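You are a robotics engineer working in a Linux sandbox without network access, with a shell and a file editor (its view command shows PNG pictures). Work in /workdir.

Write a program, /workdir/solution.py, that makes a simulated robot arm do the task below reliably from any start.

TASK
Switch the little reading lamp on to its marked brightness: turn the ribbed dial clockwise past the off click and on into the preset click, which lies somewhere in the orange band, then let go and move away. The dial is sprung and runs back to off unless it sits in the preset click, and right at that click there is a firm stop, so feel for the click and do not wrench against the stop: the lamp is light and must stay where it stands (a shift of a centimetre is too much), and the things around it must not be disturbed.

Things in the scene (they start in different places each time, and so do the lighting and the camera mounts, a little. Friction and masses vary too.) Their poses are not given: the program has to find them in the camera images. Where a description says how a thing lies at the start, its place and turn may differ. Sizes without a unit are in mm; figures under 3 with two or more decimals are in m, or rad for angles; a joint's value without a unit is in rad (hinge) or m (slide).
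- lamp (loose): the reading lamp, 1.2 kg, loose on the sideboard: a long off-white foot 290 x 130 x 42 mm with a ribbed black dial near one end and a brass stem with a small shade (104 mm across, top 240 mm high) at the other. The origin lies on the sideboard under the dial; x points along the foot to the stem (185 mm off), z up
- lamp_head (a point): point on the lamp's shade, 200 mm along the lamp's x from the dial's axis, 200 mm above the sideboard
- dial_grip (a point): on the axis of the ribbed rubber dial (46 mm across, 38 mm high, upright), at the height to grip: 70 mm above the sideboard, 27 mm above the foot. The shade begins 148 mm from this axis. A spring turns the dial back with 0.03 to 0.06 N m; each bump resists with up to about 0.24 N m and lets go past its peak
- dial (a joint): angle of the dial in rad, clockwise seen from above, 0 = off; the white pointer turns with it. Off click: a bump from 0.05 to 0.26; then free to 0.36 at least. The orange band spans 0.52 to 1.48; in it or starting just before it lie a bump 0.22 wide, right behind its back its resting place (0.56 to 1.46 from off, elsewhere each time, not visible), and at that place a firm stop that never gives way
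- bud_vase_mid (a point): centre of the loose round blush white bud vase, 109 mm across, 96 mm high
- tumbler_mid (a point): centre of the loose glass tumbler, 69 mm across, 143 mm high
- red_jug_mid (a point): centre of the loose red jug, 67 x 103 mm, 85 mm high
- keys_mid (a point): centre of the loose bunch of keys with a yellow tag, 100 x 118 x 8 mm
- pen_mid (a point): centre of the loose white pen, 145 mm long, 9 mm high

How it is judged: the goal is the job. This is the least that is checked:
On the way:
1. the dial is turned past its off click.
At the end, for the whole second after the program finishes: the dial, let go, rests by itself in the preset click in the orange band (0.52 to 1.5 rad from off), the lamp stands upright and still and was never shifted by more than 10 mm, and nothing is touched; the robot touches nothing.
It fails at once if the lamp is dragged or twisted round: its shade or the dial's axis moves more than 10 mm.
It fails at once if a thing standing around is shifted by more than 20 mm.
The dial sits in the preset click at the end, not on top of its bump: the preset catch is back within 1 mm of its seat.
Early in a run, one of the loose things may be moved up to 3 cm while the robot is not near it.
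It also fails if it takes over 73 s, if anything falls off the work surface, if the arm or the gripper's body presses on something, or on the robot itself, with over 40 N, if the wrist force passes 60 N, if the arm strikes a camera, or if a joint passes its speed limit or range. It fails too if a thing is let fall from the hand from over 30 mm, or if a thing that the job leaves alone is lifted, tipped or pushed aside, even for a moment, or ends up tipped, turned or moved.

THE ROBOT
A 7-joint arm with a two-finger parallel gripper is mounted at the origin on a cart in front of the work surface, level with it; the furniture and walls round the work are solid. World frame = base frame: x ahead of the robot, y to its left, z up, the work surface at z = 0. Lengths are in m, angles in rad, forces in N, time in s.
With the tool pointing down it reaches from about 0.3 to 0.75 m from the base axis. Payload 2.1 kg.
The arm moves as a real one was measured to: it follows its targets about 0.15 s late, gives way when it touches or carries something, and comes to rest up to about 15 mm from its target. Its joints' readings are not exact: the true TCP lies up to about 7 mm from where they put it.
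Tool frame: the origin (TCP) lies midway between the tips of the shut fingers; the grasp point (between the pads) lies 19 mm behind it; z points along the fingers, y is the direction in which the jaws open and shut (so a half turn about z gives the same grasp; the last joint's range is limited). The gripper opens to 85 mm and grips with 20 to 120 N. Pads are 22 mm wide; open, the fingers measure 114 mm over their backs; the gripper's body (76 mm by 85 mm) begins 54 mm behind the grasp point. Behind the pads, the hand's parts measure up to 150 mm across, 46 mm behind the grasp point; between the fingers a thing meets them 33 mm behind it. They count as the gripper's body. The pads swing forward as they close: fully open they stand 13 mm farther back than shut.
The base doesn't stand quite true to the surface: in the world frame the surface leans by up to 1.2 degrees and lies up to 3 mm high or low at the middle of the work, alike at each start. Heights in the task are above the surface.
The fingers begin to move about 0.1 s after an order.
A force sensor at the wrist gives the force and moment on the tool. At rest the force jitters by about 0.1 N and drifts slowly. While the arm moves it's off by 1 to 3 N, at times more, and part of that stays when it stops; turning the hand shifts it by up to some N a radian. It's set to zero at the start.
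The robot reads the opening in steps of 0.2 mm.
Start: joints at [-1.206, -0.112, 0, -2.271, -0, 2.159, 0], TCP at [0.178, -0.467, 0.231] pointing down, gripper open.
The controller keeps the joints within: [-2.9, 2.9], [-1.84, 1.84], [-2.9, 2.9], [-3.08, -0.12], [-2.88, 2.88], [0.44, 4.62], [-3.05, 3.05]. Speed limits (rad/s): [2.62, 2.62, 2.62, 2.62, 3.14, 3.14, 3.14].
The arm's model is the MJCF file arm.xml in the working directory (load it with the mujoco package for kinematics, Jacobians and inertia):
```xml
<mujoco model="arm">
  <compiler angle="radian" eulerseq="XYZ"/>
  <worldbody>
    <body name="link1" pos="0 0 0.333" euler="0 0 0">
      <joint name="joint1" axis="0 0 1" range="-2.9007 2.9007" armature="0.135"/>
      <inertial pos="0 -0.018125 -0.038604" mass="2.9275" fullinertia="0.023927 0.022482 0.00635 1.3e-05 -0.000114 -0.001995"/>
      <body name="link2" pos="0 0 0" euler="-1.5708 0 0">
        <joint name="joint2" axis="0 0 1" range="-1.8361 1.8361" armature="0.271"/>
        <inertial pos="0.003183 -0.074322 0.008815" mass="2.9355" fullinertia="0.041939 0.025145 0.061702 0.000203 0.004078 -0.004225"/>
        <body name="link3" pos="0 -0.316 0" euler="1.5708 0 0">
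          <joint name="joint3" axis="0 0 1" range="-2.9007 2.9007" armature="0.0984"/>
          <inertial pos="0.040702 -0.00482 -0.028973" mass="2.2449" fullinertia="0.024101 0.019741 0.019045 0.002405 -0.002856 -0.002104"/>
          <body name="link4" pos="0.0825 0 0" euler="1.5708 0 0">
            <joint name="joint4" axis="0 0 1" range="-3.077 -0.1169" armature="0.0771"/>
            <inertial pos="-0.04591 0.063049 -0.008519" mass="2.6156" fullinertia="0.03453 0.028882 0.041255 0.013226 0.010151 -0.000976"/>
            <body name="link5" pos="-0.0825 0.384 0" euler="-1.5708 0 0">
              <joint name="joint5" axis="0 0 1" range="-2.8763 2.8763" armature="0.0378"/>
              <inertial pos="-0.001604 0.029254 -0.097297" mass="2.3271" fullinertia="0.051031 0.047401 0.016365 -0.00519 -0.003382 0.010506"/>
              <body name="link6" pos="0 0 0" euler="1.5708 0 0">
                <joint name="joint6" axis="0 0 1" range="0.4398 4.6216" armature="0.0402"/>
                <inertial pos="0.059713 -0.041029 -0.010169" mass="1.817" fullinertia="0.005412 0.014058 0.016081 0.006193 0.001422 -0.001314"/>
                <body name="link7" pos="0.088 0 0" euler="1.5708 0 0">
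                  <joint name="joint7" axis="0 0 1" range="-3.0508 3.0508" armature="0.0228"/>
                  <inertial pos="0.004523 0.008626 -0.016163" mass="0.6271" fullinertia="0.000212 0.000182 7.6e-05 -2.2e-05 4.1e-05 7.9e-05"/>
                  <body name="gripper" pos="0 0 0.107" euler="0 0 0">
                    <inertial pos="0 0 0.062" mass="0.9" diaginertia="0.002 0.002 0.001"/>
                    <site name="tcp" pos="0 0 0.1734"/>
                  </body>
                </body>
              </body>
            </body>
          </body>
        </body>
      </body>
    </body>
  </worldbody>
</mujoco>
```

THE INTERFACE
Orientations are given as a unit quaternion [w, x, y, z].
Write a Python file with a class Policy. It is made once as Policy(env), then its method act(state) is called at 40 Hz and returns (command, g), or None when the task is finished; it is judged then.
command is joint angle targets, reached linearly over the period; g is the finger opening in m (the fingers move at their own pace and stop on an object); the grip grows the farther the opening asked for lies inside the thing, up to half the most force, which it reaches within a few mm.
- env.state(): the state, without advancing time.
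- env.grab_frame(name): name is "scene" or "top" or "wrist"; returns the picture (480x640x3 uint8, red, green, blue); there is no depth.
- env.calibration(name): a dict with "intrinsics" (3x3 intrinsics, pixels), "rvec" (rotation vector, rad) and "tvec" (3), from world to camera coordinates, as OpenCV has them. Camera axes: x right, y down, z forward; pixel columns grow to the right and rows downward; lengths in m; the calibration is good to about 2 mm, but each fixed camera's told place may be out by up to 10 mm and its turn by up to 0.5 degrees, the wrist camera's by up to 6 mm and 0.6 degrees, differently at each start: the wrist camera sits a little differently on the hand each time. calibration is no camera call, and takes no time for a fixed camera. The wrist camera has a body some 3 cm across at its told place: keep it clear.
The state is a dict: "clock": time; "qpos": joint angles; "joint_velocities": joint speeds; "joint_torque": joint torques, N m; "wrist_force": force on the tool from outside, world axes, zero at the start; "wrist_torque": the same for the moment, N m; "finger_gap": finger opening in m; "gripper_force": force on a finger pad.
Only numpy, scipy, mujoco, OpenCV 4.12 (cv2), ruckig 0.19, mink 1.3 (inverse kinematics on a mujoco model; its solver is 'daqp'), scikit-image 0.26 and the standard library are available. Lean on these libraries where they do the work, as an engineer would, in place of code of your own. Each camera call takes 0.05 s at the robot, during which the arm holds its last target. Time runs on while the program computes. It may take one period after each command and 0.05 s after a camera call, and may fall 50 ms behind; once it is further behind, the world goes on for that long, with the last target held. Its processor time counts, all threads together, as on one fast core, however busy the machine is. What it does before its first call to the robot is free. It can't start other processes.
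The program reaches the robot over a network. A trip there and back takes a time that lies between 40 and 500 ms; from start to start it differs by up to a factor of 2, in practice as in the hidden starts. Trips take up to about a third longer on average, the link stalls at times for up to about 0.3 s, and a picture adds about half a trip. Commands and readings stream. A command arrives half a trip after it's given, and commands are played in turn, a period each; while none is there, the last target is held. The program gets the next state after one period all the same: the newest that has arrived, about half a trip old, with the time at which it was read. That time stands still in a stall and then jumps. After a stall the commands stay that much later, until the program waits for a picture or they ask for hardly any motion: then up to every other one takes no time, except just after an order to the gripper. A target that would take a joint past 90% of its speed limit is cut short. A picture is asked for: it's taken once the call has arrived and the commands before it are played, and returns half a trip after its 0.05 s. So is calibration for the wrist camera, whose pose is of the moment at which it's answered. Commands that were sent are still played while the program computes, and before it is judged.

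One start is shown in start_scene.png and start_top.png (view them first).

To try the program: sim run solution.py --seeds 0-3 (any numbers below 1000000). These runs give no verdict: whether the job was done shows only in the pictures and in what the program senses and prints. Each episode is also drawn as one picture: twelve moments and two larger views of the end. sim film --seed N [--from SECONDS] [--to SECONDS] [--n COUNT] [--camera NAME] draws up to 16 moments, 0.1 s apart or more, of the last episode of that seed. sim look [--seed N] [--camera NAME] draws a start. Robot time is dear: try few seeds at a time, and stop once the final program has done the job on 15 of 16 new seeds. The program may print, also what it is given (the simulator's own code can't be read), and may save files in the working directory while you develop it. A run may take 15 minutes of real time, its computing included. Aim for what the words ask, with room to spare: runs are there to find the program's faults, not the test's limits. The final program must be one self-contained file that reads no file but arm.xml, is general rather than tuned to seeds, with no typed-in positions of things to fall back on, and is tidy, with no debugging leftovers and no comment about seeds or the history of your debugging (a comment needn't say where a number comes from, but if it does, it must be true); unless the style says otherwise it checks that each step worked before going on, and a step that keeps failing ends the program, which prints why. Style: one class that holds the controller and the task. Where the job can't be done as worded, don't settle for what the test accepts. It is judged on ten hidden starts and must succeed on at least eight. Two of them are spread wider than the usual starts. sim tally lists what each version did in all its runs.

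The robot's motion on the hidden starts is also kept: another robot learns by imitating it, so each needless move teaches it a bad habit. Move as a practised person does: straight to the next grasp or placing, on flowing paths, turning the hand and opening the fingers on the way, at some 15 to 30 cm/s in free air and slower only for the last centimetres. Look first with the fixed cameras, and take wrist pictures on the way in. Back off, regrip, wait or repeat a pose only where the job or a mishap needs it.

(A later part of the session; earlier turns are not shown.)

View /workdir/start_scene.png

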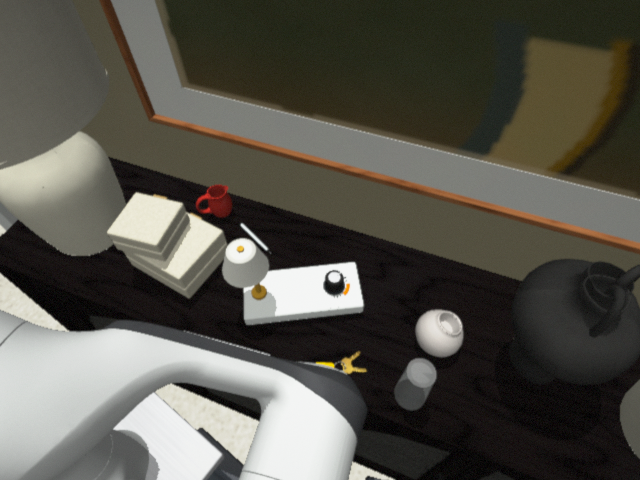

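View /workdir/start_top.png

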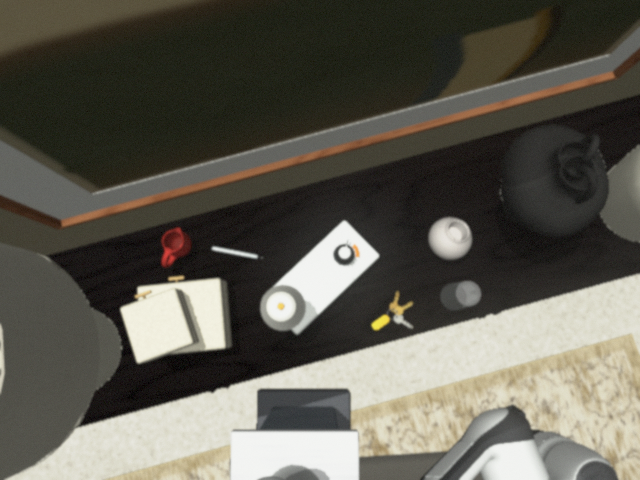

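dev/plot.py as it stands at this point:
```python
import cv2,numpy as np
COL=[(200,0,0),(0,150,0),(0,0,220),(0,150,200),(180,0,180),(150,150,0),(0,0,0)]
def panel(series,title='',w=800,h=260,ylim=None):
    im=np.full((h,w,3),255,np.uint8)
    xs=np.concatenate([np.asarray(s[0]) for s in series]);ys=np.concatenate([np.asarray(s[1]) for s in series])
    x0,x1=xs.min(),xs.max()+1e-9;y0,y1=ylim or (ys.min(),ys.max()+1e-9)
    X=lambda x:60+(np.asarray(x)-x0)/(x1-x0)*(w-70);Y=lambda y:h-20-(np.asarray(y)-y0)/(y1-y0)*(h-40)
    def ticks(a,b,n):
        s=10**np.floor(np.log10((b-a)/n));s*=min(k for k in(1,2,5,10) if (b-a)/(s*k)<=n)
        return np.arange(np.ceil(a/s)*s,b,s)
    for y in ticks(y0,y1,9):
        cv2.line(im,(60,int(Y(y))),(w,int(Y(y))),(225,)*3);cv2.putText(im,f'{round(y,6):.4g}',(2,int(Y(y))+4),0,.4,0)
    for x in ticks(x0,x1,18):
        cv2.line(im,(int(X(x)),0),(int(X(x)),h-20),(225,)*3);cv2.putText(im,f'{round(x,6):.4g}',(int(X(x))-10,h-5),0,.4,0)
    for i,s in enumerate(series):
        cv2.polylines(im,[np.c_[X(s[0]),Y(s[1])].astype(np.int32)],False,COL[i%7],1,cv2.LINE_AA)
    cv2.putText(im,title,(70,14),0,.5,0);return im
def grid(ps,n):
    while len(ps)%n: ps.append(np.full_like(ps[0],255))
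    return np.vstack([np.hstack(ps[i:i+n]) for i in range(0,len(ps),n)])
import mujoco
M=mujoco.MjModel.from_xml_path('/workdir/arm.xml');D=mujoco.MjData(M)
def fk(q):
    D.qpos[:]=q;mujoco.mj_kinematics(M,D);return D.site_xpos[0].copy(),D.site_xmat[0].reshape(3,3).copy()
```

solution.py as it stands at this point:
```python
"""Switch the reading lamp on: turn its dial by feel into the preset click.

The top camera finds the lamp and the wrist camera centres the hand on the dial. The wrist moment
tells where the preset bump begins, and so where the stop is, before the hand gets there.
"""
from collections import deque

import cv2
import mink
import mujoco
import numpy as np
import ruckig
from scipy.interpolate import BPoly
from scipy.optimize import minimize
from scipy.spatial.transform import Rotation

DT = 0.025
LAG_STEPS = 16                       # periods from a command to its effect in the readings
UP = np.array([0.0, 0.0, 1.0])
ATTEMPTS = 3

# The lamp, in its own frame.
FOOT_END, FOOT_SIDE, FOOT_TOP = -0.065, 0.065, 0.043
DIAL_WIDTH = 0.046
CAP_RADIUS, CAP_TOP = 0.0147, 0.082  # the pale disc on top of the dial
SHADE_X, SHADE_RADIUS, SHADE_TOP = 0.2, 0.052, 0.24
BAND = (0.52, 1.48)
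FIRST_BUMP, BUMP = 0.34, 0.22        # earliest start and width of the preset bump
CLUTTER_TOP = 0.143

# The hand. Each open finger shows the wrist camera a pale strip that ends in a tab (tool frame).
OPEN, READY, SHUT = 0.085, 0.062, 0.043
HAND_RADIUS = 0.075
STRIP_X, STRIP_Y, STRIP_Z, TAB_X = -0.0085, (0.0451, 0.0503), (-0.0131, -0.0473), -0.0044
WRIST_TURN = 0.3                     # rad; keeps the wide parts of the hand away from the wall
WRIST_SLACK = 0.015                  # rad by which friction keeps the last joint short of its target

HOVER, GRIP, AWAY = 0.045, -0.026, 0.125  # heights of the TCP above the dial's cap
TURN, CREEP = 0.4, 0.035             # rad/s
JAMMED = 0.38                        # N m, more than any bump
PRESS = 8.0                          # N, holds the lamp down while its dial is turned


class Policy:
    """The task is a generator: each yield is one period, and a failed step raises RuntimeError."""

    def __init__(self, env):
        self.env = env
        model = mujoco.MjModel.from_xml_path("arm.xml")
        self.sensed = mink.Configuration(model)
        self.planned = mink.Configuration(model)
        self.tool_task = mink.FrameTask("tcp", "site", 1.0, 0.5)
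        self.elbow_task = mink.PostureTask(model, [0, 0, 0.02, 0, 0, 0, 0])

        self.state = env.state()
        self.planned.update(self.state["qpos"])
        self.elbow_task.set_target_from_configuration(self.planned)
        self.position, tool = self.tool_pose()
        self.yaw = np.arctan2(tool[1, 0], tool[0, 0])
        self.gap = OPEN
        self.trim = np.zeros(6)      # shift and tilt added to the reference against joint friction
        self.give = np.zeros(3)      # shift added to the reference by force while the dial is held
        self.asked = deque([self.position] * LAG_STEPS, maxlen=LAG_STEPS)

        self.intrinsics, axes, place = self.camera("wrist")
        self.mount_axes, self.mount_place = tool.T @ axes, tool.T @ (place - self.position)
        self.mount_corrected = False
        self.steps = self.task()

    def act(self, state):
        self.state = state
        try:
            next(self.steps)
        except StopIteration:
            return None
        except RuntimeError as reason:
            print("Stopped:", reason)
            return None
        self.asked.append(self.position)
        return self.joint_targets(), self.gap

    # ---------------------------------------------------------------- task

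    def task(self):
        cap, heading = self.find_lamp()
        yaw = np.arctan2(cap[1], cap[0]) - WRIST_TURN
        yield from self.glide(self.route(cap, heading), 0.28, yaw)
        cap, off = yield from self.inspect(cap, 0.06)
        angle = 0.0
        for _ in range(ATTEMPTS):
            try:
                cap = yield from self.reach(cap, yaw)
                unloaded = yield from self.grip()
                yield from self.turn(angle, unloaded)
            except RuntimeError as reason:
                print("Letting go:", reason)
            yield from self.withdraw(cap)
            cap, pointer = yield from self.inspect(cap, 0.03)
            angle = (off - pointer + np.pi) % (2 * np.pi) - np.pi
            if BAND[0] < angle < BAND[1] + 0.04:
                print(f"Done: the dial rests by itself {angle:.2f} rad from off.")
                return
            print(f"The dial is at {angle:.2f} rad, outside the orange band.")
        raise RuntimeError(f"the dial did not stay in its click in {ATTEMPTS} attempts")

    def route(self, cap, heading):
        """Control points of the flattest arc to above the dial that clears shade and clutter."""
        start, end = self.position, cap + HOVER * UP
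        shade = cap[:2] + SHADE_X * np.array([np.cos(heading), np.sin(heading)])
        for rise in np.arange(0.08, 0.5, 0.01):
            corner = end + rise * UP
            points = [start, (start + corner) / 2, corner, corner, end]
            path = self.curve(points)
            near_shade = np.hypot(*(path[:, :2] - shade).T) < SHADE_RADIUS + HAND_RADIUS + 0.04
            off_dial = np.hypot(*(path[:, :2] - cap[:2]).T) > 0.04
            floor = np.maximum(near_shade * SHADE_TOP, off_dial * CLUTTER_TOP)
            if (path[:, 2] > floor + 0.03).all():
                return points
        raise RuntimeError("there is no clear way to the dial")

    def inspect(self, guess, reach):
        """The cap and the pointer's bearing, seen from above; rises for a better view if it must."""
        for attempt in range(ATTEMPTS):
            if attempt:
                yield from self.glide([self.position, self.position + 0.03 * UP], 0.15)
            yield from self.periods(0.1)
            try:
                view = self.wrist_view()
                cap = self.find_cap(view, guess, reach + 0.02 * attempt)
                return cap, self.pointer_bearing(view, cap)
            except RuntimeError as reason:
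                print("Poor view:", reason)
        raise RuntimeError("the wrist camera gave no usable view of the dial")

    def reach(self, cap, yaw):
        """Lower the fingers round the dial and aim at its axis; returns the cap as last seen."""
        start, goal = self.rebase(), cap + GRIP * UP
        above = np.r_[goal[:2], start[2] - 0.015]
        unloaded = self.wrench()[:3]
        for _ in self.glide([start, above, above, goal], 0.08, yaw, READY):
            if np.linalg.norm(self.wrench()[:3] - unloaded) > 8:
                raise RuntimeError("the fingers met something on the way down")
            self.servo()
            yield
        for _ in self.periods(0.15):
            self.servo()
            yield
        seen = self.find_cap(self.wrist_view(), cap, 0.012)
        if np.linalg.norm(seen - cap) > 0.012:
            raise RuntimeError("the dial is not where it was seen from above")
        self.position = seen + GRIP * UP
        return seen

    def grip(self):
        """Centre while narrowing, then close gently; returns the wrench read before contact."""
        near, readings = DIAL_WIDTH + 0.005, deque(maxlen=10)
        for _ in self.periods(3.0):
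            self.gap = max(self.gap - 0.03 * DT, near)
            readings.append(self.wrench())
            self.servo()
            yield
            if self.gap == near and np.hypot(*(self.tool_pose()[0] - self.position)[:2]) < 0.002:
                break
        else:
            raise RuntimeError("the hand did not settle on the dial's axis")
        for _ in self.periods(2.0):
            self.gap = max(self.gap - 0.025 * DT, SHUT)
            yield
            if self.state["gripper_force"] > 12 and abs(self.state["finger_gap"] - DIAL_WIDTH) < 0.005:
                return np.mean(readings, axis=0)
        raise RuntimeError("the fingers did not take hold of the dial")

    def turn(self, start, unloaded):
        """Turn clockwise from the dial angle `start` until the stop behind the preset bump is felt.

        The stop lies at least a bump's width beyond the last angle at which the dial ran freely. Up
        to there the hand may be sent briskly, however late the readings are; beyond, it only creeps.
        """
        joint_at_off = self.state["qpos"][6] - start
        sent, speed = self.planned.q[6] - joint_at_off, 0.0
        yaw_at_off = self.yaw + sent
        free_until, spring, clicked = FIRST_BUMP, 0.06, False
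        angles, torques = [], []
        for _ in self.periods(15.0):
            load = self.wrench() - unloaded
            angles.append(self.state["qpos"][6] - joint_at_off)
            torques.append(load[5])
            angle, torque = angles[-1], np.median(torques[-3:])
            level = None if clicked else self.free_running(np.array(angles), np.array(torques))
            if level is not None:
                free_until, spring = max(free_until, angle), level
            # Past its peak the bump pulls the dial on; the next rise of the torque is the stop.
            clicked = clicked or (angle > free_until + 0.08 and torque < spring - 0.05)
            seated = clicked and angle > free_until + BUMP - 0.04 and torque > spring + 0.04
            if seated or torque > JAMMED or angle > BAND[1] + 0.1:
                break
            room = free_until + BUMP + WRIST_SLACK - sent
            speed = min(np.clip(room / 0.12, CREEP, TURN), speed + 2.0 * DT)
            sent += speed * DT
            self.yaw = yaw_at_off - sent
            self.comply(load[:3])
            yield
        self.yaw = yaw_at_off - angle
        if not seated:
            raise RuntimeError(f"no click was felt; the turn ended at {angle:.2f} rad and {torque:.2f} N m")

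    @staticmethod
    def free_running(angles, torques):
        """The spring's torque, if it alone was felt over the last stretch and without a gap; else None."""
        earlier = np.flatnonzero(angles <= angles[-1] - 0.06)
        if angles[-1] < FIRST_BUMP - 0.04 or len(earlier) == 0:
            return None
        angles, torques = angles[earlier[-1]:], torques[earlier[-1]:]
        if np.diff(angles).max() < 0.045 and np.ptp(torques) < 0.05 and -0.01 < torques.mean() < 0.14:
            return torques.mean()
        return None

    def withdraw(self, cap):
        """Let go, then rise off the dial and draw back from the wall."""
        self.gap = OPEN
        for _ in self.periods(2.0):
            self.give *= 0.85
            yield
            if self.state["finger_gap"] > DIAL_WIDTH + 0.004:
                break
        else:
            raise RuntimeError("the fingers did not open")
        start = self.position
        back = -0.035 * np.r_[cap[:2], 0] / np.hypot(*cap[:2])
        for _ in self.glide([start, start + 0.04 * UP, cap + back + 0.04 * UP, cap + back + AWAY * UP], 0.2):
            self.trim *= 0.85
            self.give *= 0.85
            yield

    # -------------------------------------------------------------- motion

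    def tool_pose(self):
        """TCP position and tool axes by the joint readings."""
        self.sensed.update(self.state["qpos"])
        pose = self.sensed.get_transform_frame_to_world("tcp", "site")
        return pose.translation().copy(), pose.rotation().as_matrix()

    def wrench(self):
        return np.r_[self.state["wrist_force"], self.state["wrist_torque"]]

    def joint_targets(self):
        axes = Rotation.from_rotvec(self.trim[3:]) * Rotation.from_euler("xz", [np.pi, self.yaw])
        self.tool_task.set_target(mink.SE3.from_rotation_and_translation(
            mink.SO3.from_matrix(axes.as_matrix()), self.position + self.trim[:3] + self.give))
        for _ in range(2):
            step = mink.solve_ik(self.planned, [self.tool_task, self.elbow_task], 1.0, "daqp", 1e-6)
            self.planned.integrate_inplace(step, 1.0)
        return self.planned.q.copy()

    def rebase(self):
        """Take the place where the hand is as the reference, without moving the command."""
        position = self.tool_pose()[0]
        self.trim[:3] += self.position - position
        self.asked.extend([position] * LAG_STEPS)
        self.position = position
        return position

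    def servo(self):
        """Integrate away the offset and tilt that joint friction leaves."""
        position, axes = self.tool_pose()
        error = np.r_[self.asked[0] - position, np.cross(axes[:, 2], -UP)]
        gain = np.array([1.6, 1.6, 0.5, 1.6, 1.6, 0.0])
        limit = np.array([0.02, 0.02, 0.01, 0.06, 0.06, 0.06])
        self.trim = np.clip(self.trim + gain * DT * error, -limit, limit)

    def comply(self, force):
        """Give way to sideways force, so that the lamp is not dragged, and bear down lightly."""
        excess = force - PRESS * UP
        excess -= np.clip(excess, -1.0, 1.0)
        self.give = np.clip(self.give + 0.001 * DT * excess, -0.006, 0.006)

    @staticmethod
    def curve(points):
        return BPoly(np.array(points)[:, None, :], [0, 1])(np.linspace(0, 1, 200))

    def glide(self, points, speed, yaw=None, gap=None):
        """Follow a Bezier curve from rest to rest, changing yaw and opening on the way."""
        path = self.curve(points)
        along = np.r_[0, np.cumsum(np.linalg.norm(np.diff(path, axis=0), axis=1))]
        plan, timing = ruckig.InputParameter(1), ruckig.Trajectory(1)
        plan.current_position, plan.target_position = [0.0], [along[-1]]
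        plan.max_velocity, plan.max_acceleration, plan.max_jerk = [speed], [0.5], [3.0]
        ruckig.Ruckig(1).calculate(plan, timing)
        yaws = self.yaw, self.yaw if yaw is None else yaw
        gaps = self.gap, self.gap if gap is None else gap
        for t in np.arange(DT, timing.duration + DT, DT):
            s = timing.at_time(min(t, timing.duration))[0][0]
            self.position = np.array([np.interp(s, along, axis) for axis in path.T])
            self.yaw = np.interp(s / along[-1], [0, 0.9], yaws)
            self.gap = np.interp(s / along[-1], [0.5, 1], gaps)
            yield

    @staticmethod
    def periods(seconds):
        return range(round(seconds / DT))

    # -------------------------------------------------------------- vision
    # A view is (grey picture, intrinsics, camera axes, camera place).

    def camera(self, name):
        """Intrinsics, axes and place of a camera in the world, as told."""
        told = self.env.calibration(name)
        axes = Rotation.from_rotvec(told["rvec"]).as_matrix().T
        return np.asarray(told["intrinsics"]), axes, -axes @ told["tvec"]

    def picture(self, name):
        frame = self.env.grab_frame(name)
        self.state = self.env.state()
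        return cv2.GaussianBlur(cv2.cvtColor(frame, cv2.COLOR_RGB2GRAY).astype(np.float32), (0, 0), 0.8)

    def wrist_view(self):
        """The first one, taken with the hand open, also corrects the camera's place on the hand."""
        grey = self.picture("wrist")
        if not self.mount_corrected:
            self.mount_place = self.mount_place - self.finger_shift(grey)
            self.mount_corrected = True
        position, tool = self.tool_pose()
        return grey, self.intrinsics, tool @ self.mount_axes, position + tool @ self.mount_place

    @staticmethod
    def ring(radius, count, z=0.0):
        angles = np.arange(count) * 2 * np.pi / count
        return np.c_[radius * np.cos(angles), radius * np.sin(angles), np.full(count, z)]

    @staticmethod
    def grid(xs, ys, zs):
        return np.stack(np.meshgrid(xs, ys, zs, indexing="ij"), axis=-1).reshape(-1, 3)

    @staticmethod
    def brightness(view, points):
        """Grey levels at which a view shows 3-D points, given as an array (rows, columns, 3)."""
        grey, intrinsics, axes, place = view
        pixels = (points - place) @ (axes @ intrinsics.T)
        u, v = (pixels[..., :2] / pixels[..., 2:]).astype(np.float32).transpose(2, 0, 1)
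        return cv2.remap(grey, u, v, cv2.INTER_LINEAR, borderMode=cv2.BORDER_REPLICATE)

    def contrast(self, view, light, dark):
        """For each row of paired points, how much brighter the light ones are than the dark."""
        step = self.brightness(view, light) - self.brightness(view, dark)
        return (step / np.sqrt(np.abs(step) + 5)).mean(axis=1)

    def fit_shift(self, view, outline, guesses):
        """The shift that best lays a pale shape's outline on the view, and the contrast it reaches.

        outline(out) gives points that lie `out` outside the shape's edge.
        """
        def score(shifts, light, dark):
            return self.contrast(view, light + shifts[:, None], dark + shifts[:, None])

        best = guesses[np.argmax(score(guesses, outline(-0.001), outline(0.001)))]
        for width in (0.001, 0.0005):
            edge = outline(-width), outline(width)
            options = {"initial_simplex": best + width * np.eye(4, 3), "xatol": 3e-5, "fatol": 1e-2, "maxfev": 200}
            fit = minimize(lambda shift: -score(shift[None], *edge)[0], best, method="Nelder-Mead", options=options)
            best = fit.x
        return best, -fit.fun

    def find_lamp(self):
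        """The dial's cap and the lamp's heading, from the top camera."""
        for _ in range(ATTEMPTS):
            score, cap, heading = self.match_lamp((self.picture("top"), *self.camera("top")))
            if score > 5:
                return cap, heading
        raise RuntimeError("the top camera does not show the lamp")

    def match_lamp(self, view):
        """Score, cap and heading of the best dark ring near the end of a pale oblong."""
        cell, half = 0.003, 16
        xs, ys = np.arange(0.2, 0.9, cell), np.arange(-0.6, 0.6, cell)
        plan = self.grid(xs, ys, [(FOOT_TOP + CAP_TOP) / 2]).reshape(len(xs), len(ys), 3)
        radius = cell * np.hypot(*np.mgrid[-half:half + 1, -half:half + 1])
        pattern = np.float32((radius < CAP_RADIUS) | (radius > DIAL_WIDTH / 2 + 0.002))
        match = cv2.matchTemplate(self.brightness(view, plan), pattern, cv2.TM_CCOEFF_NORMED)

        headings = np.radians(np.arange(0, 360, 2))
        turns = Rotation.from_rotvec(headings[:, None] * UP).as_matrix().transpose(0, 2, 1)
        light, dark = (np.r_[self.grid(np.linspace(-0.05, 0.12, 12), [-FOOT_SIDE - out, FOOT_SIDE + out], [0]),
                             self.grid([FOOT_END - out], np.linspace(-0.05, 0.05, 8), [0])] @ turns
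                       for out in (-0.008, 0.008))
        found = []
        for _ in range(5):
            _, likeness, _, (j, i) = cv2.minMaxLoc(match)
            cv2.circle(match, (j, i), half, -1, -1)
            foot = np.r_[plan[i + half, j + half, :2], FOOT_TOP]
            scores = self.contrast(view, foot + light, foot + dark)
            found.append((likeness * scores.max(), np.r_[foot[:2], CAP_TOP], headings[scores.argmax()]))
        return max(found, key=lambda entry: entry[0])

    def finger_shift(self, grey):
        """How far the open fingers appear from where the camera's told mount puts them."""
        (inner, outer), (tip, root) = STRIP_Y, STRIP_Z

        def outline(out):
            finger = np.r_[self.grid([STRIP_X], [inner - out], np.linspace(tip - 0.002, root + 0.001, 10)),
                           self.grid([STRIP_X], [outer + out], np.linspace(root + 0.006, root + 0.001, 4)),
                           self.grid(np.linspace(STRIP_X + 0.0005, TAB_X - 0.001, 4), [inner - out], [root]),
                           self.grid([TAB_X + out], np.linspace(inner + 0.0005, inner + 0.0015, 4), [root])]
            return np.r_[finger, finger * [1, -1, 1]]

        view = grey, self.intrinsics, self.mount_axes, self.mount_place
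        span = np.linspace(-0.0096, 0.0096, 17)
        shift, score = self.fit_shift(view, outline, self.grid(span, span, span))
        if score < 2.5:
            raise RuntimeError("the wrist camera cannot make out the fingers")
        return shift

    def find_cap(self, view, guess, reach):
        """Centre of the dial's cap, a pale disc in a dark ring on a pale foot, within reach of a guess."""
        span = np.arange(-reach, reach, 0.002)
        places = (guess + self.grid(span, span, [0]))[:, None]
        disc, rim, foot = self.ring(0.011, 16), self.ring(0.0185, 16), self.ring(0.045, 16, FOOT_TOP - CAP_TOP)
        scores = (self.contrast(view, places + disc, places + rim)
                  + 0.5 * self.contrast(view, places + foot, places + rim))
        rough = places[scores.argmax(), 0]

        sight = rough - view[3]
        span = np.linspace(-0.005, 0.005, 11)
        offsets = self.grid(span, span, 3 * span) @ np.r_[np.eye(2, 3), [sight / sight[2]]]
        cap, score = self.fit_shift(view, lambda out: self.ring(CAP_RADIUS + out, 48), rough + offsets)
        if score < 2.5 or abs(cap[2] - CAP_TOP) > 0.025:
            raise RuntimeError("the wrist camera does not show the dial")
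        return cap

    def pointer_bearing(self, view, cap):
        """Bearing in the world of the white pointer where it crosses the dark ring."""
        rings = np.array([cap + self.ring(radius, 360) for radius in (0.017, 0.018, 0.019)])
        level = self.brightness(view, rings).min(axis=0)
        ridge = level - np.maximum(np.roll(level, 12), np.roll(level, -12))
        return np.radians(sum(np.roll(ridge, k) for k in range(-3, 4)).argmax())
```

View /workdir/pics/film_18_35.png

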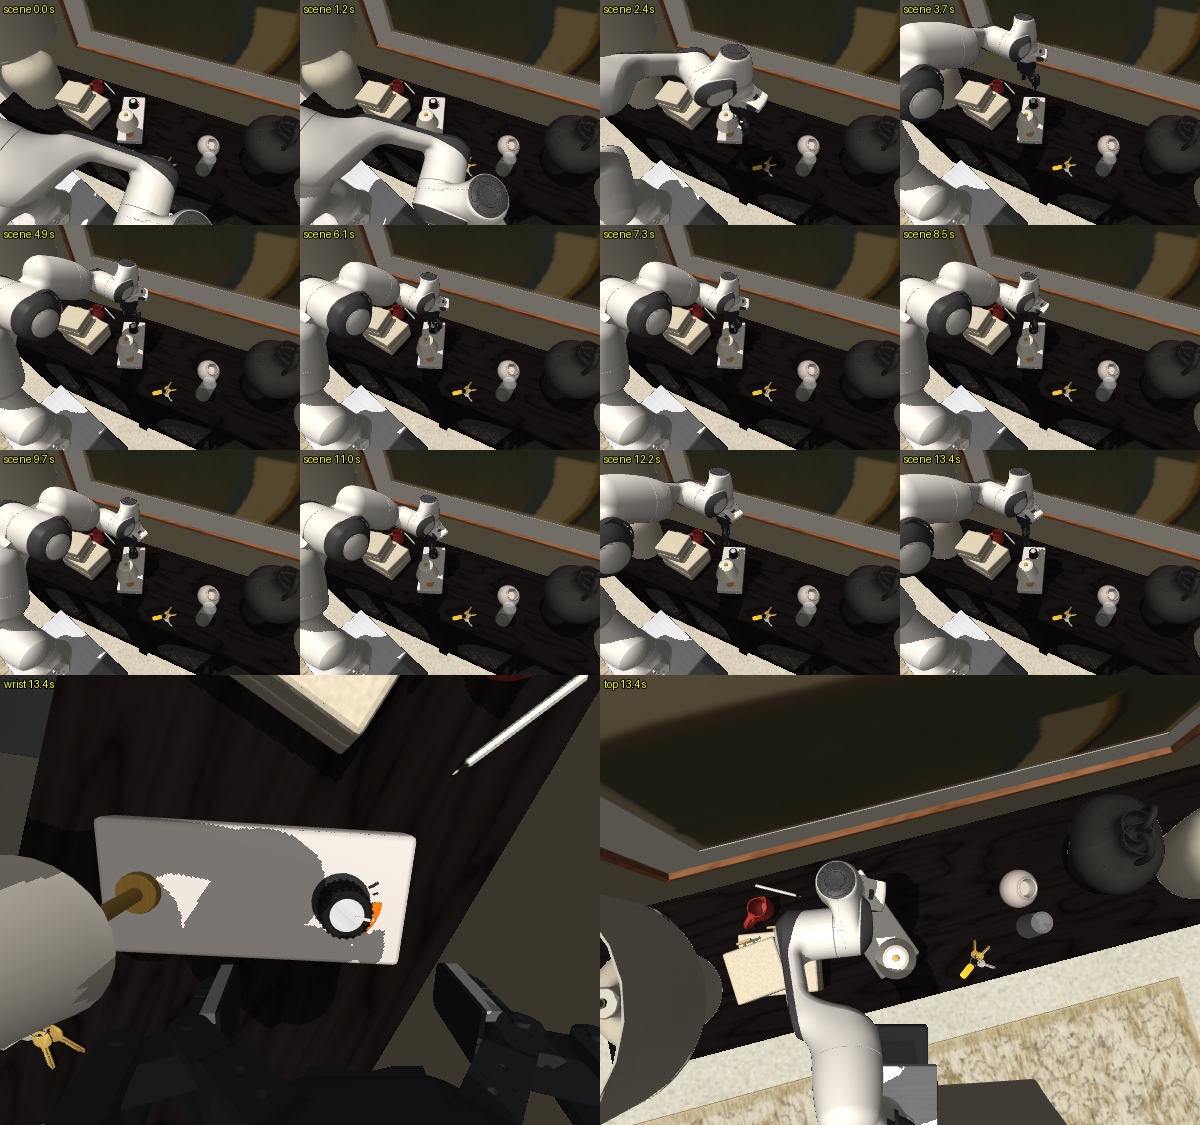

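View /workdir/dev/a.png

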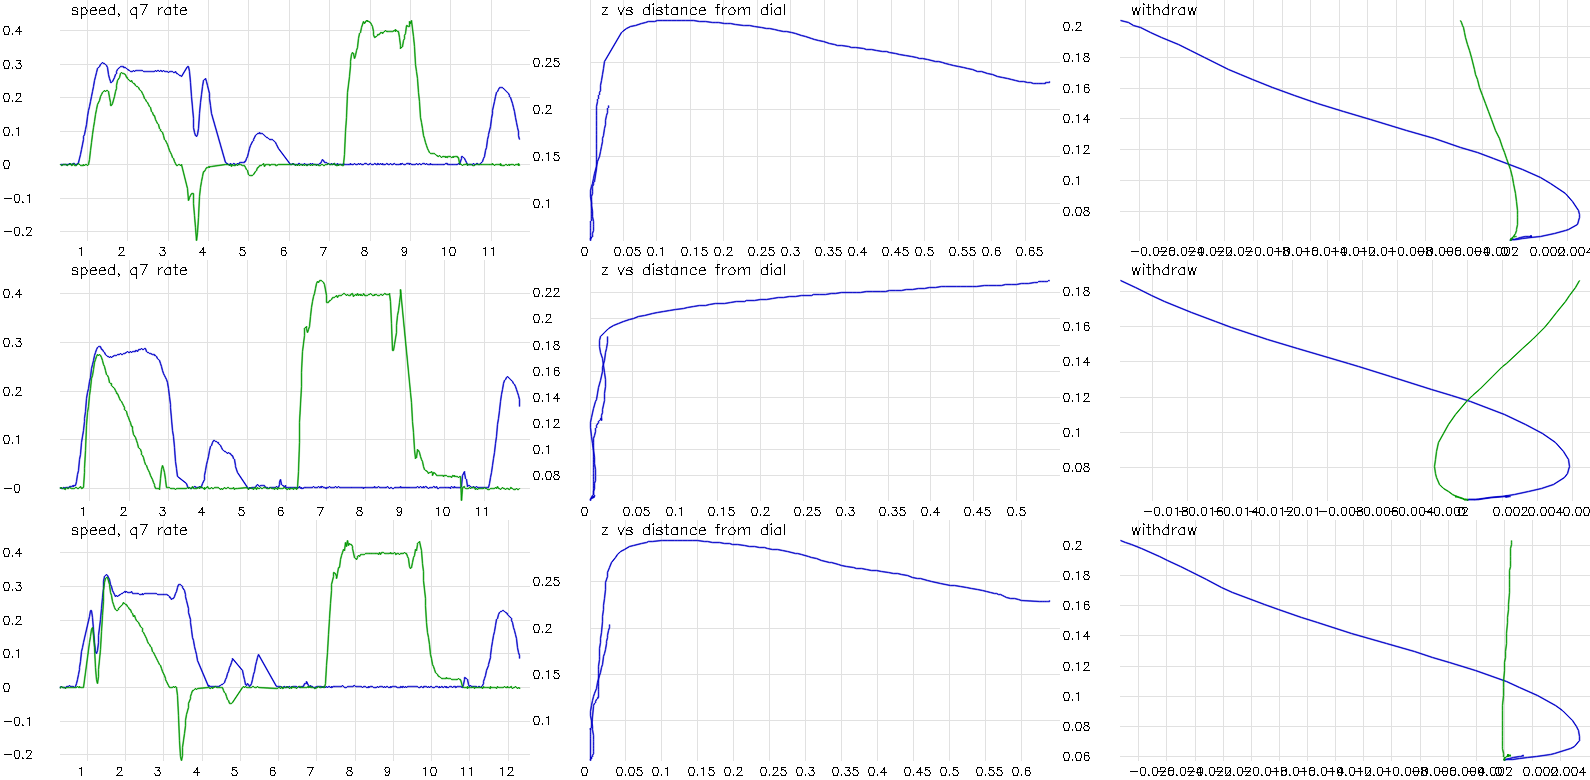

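```bash
cd /workdir; python - <<'E'
s=open('solution.py').read()
s=s.replace('''            print(f"The dial is at {angle:.2f} rad, outside the orange band.")
''','''            if abs(angle) > FIRST_BUMP:
                raise RuntimeError(f"the pointer reads {angle:.2f} rad, where the dial cannot rest")
            print(f"The dial is back at {angle:.2f} rad.")
''')
s=s.replace("# rad by which friction keeps the last joint short of its target","# rad; friction keeps the last joint about this far behind its target")
open('solution.py','w').write(s)
E
sim run solution.py --seeds 100-107 --film
```

```text
seed 100: ran (14.45 s, 0.06 s of it while the program computed)
  peaks (forces smoothed over 0.04 s; joint_speed as a share of its limit): {'wrist_N': 7.26, 'joint_speed': 0.24}
  printed:
    Done: the dial rests by itself 1.40 rad from off.
seed 101: ran (13.79 s, 0.05 s of it while the program computed)
  peaks (forces smoothed over 0.04 s; joint_speed as a share of its limit): {'wrist_N': 8.71, 'joint_speed': 0.23}
  printed:
    Done: the dial rests by itself 0.84 rad from off.
seed 102: ran (14.87 s, 0.06 s of it while the program computed)
  peaks (forces smoothed over 0.04 s; joint_speed as a share of its limit): {'wrist_N': 8.56, 'joint_speed': 0.23}
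  printed:
    Done: the dial rests by itself 1.17 rad from off.
seed 103: ran (15.0 s, 0.06 s of it while the program computed)
  peaks (forces smoothed over 0.04 s; joint_speed as a share of its limit): {'wrist_N': 9.93, 'joint_speed': 0.28}
  printed:
    Done: the dial rests by itself 1.31 rad from off.
seed 104: ran (12.82 s, 0.05 s of it while the program computed)
  peaks (forces smoothed over 0.04 s; joint_speed as a share of its limit): {'wrist_N': 8.82, 'joint_speed': 0.28}
  printed:
    Done: the dial rests by itself 0.91 rad from off.
seed 105: ran (14.09 s, 0.05 s of it while the program computed)
  peaks (forces smoothed over 0.04 s; joint_speed as a share of its limit): {'wrist_N': 9.6, 'joint_speed': 0.29}
  printed:
    Done: the dial rests by itself 1.17 rad from off.
seed 106: ran (14.17 s, 0.06 s of it while the program computed)
  peaks (forces smoothed over 0.04 s; joint_speed as a share of its limit): {'wrist_N': 8.44, 'joint_speed': 0.29}
  printed:
    Done: the dial rests by itself 1.41 rad from off.
seed 107: ran (14.06 s)
  peaks (forces smoothed over 0.04 s; joint_speed as a share of its limit): {'wrist_N': 7.0, 'joint_speed': 0.24}
  printed:
    Done: the dial rests by itself 1.01 rad from off.
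seed 100 drawn, picture: /workdir/pics/film_26_100.png
seed 101 drawn, picture: /workdir/pics/film_26_101.png
seed 102 drawn, picture: /workdir/pics/film_26_102.png
seed 103 drawn, picture: /workdir/pics/film_26_103.png
seed 104 drawn, picture: /workdir/pics/film_26_104.png
seed 105 drawn, picture: /workdir/pics/film_26_105.png
seed 106 drawn, picture: /workdir/pics/film_26_106.png
seed 107 drawn, picture: /workdir/pics/film_26_107.png
8 run
```

```bash
cd /workdir; sim run solution.py --seeds 108-115 --film; sim film --seed 100 --from 3 --to 14.4 --n 2 --camera top; python -c "
import cv2,glob,os
f=max(glob.glob('pics/*'),key=os.path.getmtime);print(f,cv2.imread(f).shape)"
```

```text
seed 108: ran (12.35 s, 0.06 s of it while the program computed)
  peaks (forces smoothed over 0.04 s; joint_speed as a share of its limit): {'wrist_N': 8.23, 'joint_speed': 0.26}
  printed:
    Done: the dial rests by itself 0.79 rad from off.
seed 109: ran (15.52 s, 0.06 s of it while the program computed)
  peaks (forces smoothed over 0.04 s; joint_speed as a share of its limit): {'wrist_N': 7.0, 'joint_speed': 0.22}
  printed:
    Done: the dial rests by itself 0.75 rad from off.
seed 110: ran (13.3 s, 0.06 s of it while the program computed)
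  peaks (forces smoothed over 0.04 s; joint_speed as a share of its limit): {'wrist_N': 10.04, 'joint_speed': 0.25}
  printed:
    Done: the dial rests by itself 0.77 rad from off.
seed 111: ran (14.47 s, 0.06 s of it while the program computed)
  peaks (forces smoothed over 0.04 s; joint_speed as a share of its limit): {'wrist_N': 9.67, 'joint_speed': 0.25}
  printed:
    Done: the dial rests by itself 1.24 rad from off.
seed 112: ran (12.5 s, 0.05 s of it while the program computed)
  peaks (forces smoothed over 0.04 s; joint_speed as a share of its limit): {'wrist_N': 7.26, 'joint_speed': 0.26}
  printed:
    Done: the dial rests by itself 0.66 rad from off.
seed 113: ran (13.75 s)
  peaks (forces smoothed over 0.04 s; joint_speed as a share of its limit): {'wrist_N': 7.59, 'joint_speed': 0.22}
  printed:
    Done: the dial rests by itself 1.26 rad from off.
seed 114: ran (13.47 s)
  peaks (forces smoothed over 0.04 s; joint_speed as a share of its limit): {'wrist_N': 11.19, 'joint_speed': 0.24}
  printed:
    Done: the dial rests by itself 0.70 rad from off.
seed 115: ran (14.64 s, 0.06 s of it while the program computed)
  peaks (forces smoothed over 0.04 s; joint_speed as a share of its limit): {'wrist_N': 6.76, 'joint_speed': 0.22}
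  printed:
    Done: the dial rests by itself 1.40 rad from off.
seed 108 drawn, picture: /workdir/pics/film_34_108.png
seed 109 drawn, picture: /workdir/pics/film_34_109.png
seed 110 drawn, picture: /workdir/pics/film_34_110.png
seed 111 drawn, picture: /workdir/pics/film_34_111.png
seed 112 drawn, picture: /workdir/pics/film_34_112.png
seed 113 drawn, picture: /workdir/pics/film_34_113.png
seed 114 drawn, picture: /workdir/pics/film_34_114.png
seed 115 drawn, picture: /workdir/pics/film_34_115.png
8 run
picture: /workdir/pics/part_0_100.png
pics/part_0_100.png (450, 1200, 3)
```

```bash
cd /workdir; cat > dev/verify.py <<'E'
import subprocess,cv2,numpy as np,re,sys
sys.path.insert(0,'dev');from plot import grid
T=dict(zip(range(100,116),[14.45,13.79,14.87,15.0,12.82,14.09,14.17,14.06,12.35,15.52,13.3,14.47,12.5,13.75,13.47,14.64]))
def film(s,cam,t0):
    o=subprocess.run(f'sim film --seed {s} --from {t0} --to {T[s]-.05} --n 2 --camera {cam}',shell=True,capture_output=True,text=True).stdout
    im=cv2.imread(re.search(r'/workdir\S+png',o).group());return im[:,:600],im[:,600:]
def brass(im):
    h=cv2.cvtColor(im,cv2.COLOR_BGR2HSV);m=((h[...,0]>12)&(h[...,0]<32)&(h[...,1]>70)&(h[...,2]>70)).astype(np.uint8)
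    n,l,st,c=cv2.connectedComponentsWithStats(m);out=[]
    for i in range(1,n):
        if 15<st[i,4]<70 and abs(st[i,2]-st[i,3])<=2 and st[i,2]<10 and 200<c[i,0]<440 and 150<c[i,1]<330:out.append(c[i])
    return out
D=[];W=[]
for s in T:
    a,b=film(s,'top',0);A,B=brass(a),brass(b)
    print(s,[round(min(np.linalg.norm(p-q) for q in B)*2.35,1) if B else None for p in A],'mm finial')
    d=np.dstack([cv2.cvtColor(x,cv2.COLOR_BGR2GRAY) for x in(a,a,b)])[130:340,110:490].copy();cv2.putText(d,str(s),(4,16),0,.6,(0,255,0));D.append(d)
    import glob;f=cv2.imread(sorted(glob.glob(f'pics/film_*_{s}.png'))[-1]);W.append(f[675+110:675+330,170:470])
cv2.imwrite('dev/a.png',cv2.resize(grid(D,4),None,fx=1.25,fy=1.25));cv2.imwrite('dev/b.png',cv2.resize(grid(W,4),None,fx=1.4,fy=1.4))
E
python dev/verify.py
```

View /workdir/dev/a.png

View /workdir/dev/b.png

```text
100 [np.float64(0.0)] mm finial
101 [np.float64(0.0)] mm finial
102 [np.float64(0.2)] mm finial
103 [np.float64(0.0)] mm finial
104 [np.float64(0.6)] mm finial
105 [np.float64(0.3)] mm finial
106 [np.float64(0.7)] mm finial
107 [np.float64(0.2)] mm finial
108 [np.float64(0.0)] mm finial
109 [np.float64(0.0)] mm finial
110 [np.float64(0.5)] mm finial
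111 [np.float64(0.3)] mm finial
112 [np.float64(0.5)] mm finial
113 [np.float64(0.0)] mm finial
114 [np.float64(2.2)] mm finial
115 [np.float64(0.3)] mm finial
```

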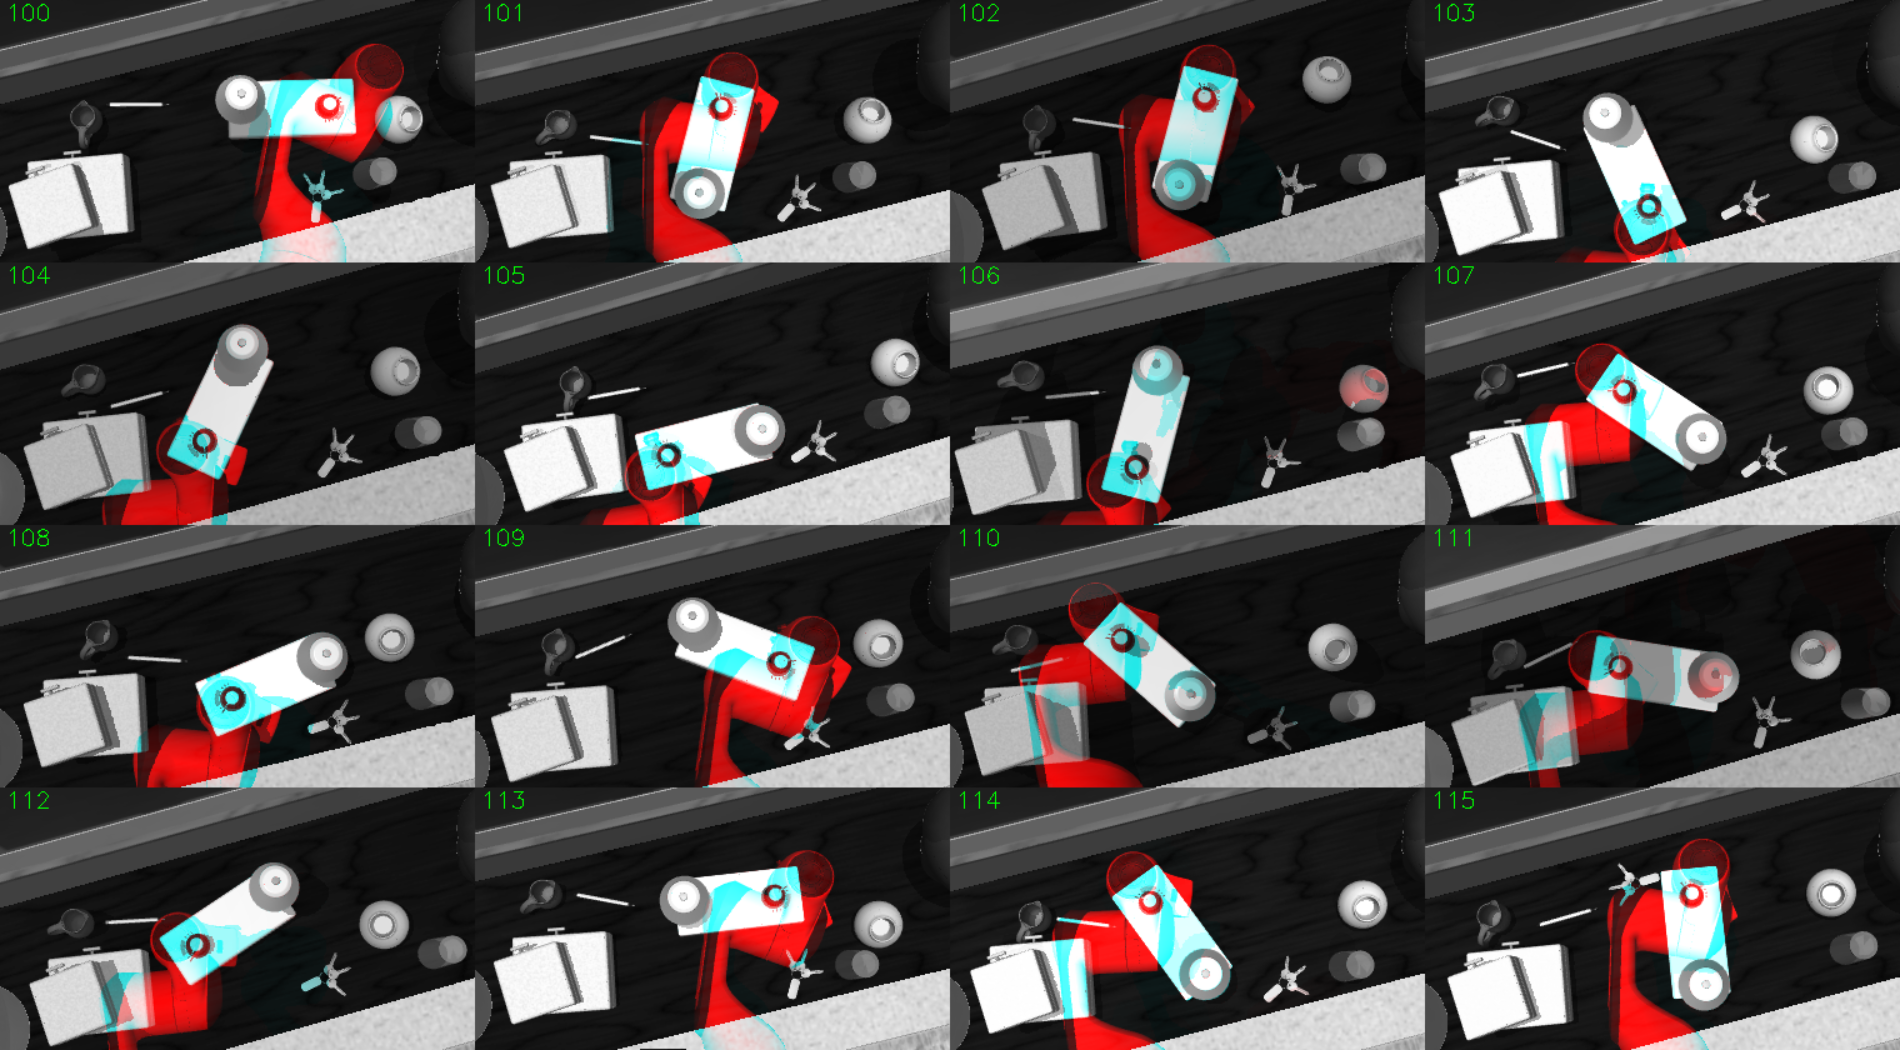

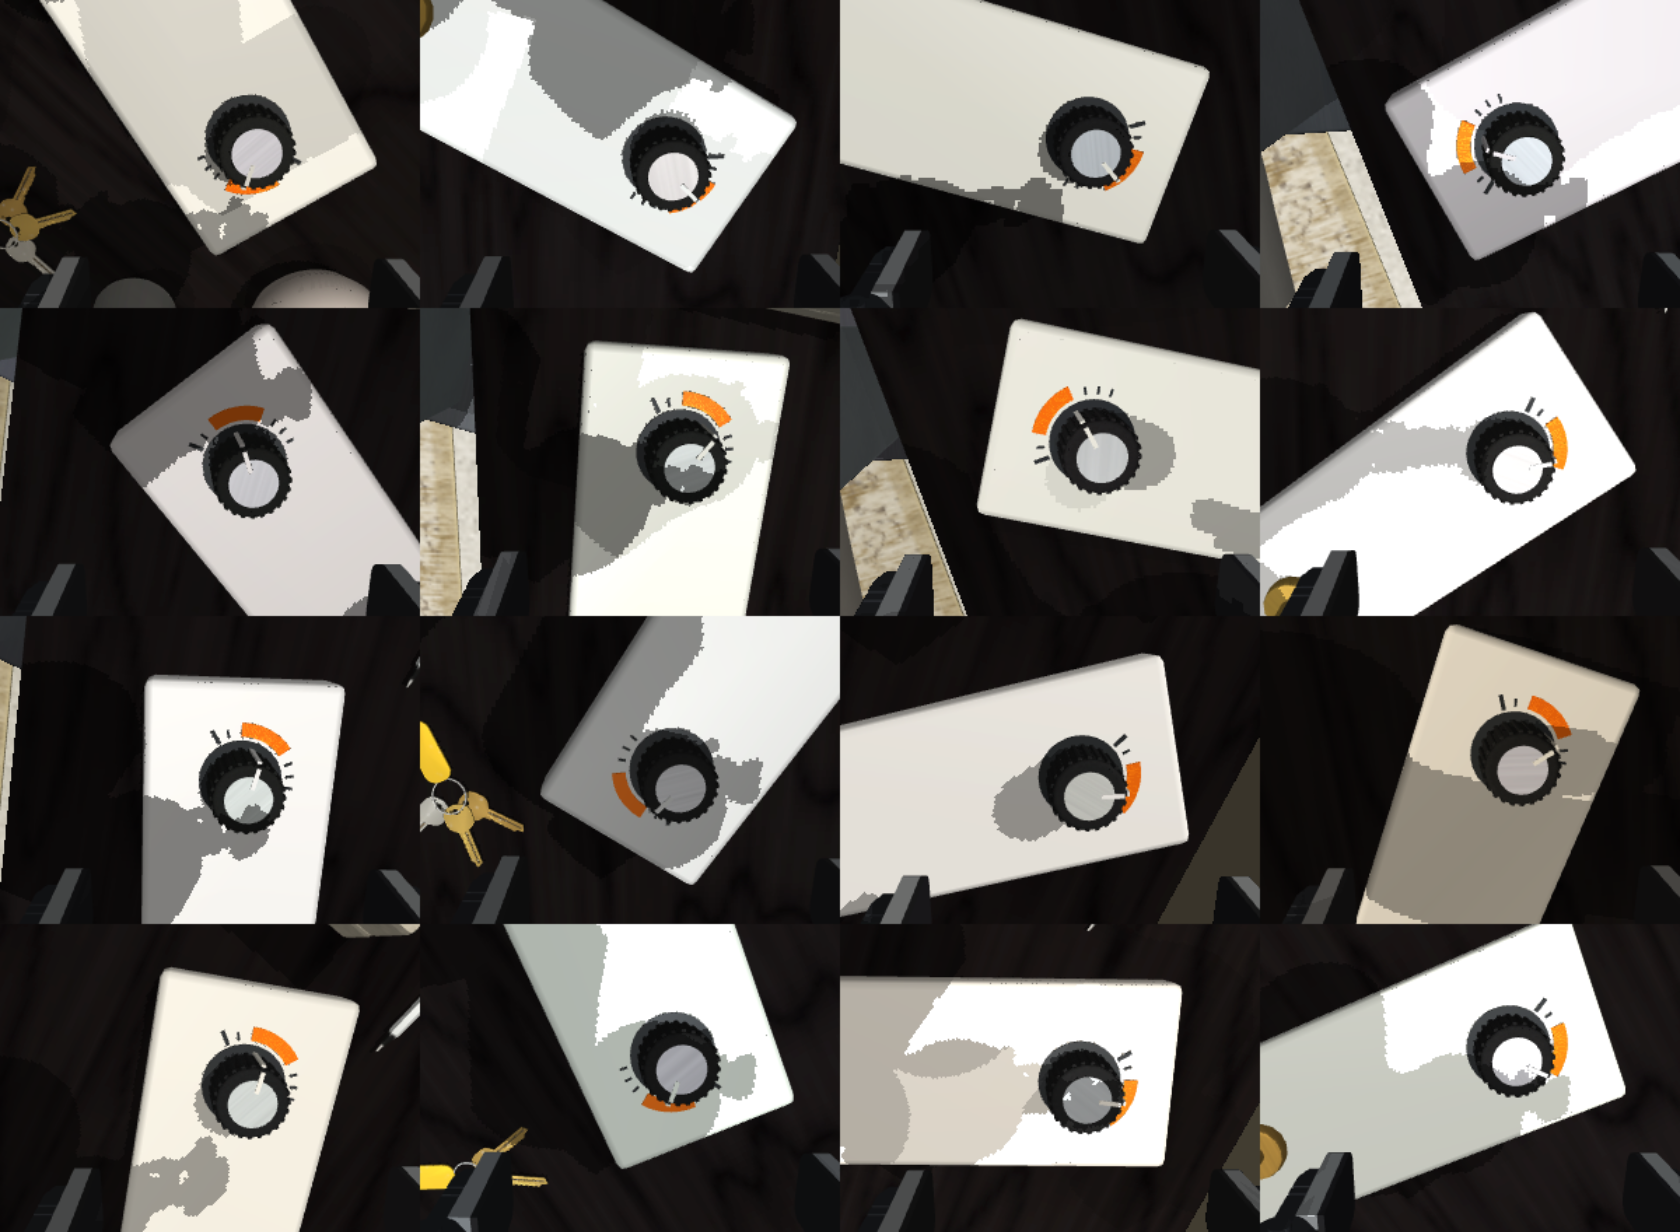

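```bash
cd /workdir; sim tally; grep -n -i "seed\|note(\|pickle\|debug" solution.py; grep -c "^class" solution.py; wc -l solution.py
```

```text
version 1, dev/probe.py: 4 runs, on seeds 0-3; peak wrist force 0 N, highest fall 0 mm, largest shift of a thing to be left alone 0 mm
version 2, dev/hover.py: 2 runs, on seeds 0-1; peak wrist force 1 N, highest fall 0 mm, largest shift of a thing to be left alone 0 mm
version 3, dev/logged.py: 2 runs, on seeds 1-2; peak wrist force 10 N, highest fall 0 mm, largest shift of a thing to be left alone 8 mm
version 4, dev/logged.py: 3 runs, on seeds 0-2; peak wrist force 10 N, highest fall 0 mm, largest shift of a thing to be left alone 1 mm
version 5, dev/logged.py: 4 runs, on seeds 5,25,27,32; peak wrist force 9 N, highest fall 0 mm, largest shift of a thing to be left alone 1 mm
version 6, dev/logged.py: 3 runs, on seeds 10,31,35; peak wrist force 7 N, highest fall 0 mm, largest shift of a thing to be left alone 1 mm
version 7, solution.py as it stands: 16 runs, on seeds 100-115; peak wrist force 11 N, highest fall 0 mm, largest shift of a thing to be left alone 2 mm
1
436 solution.py
```

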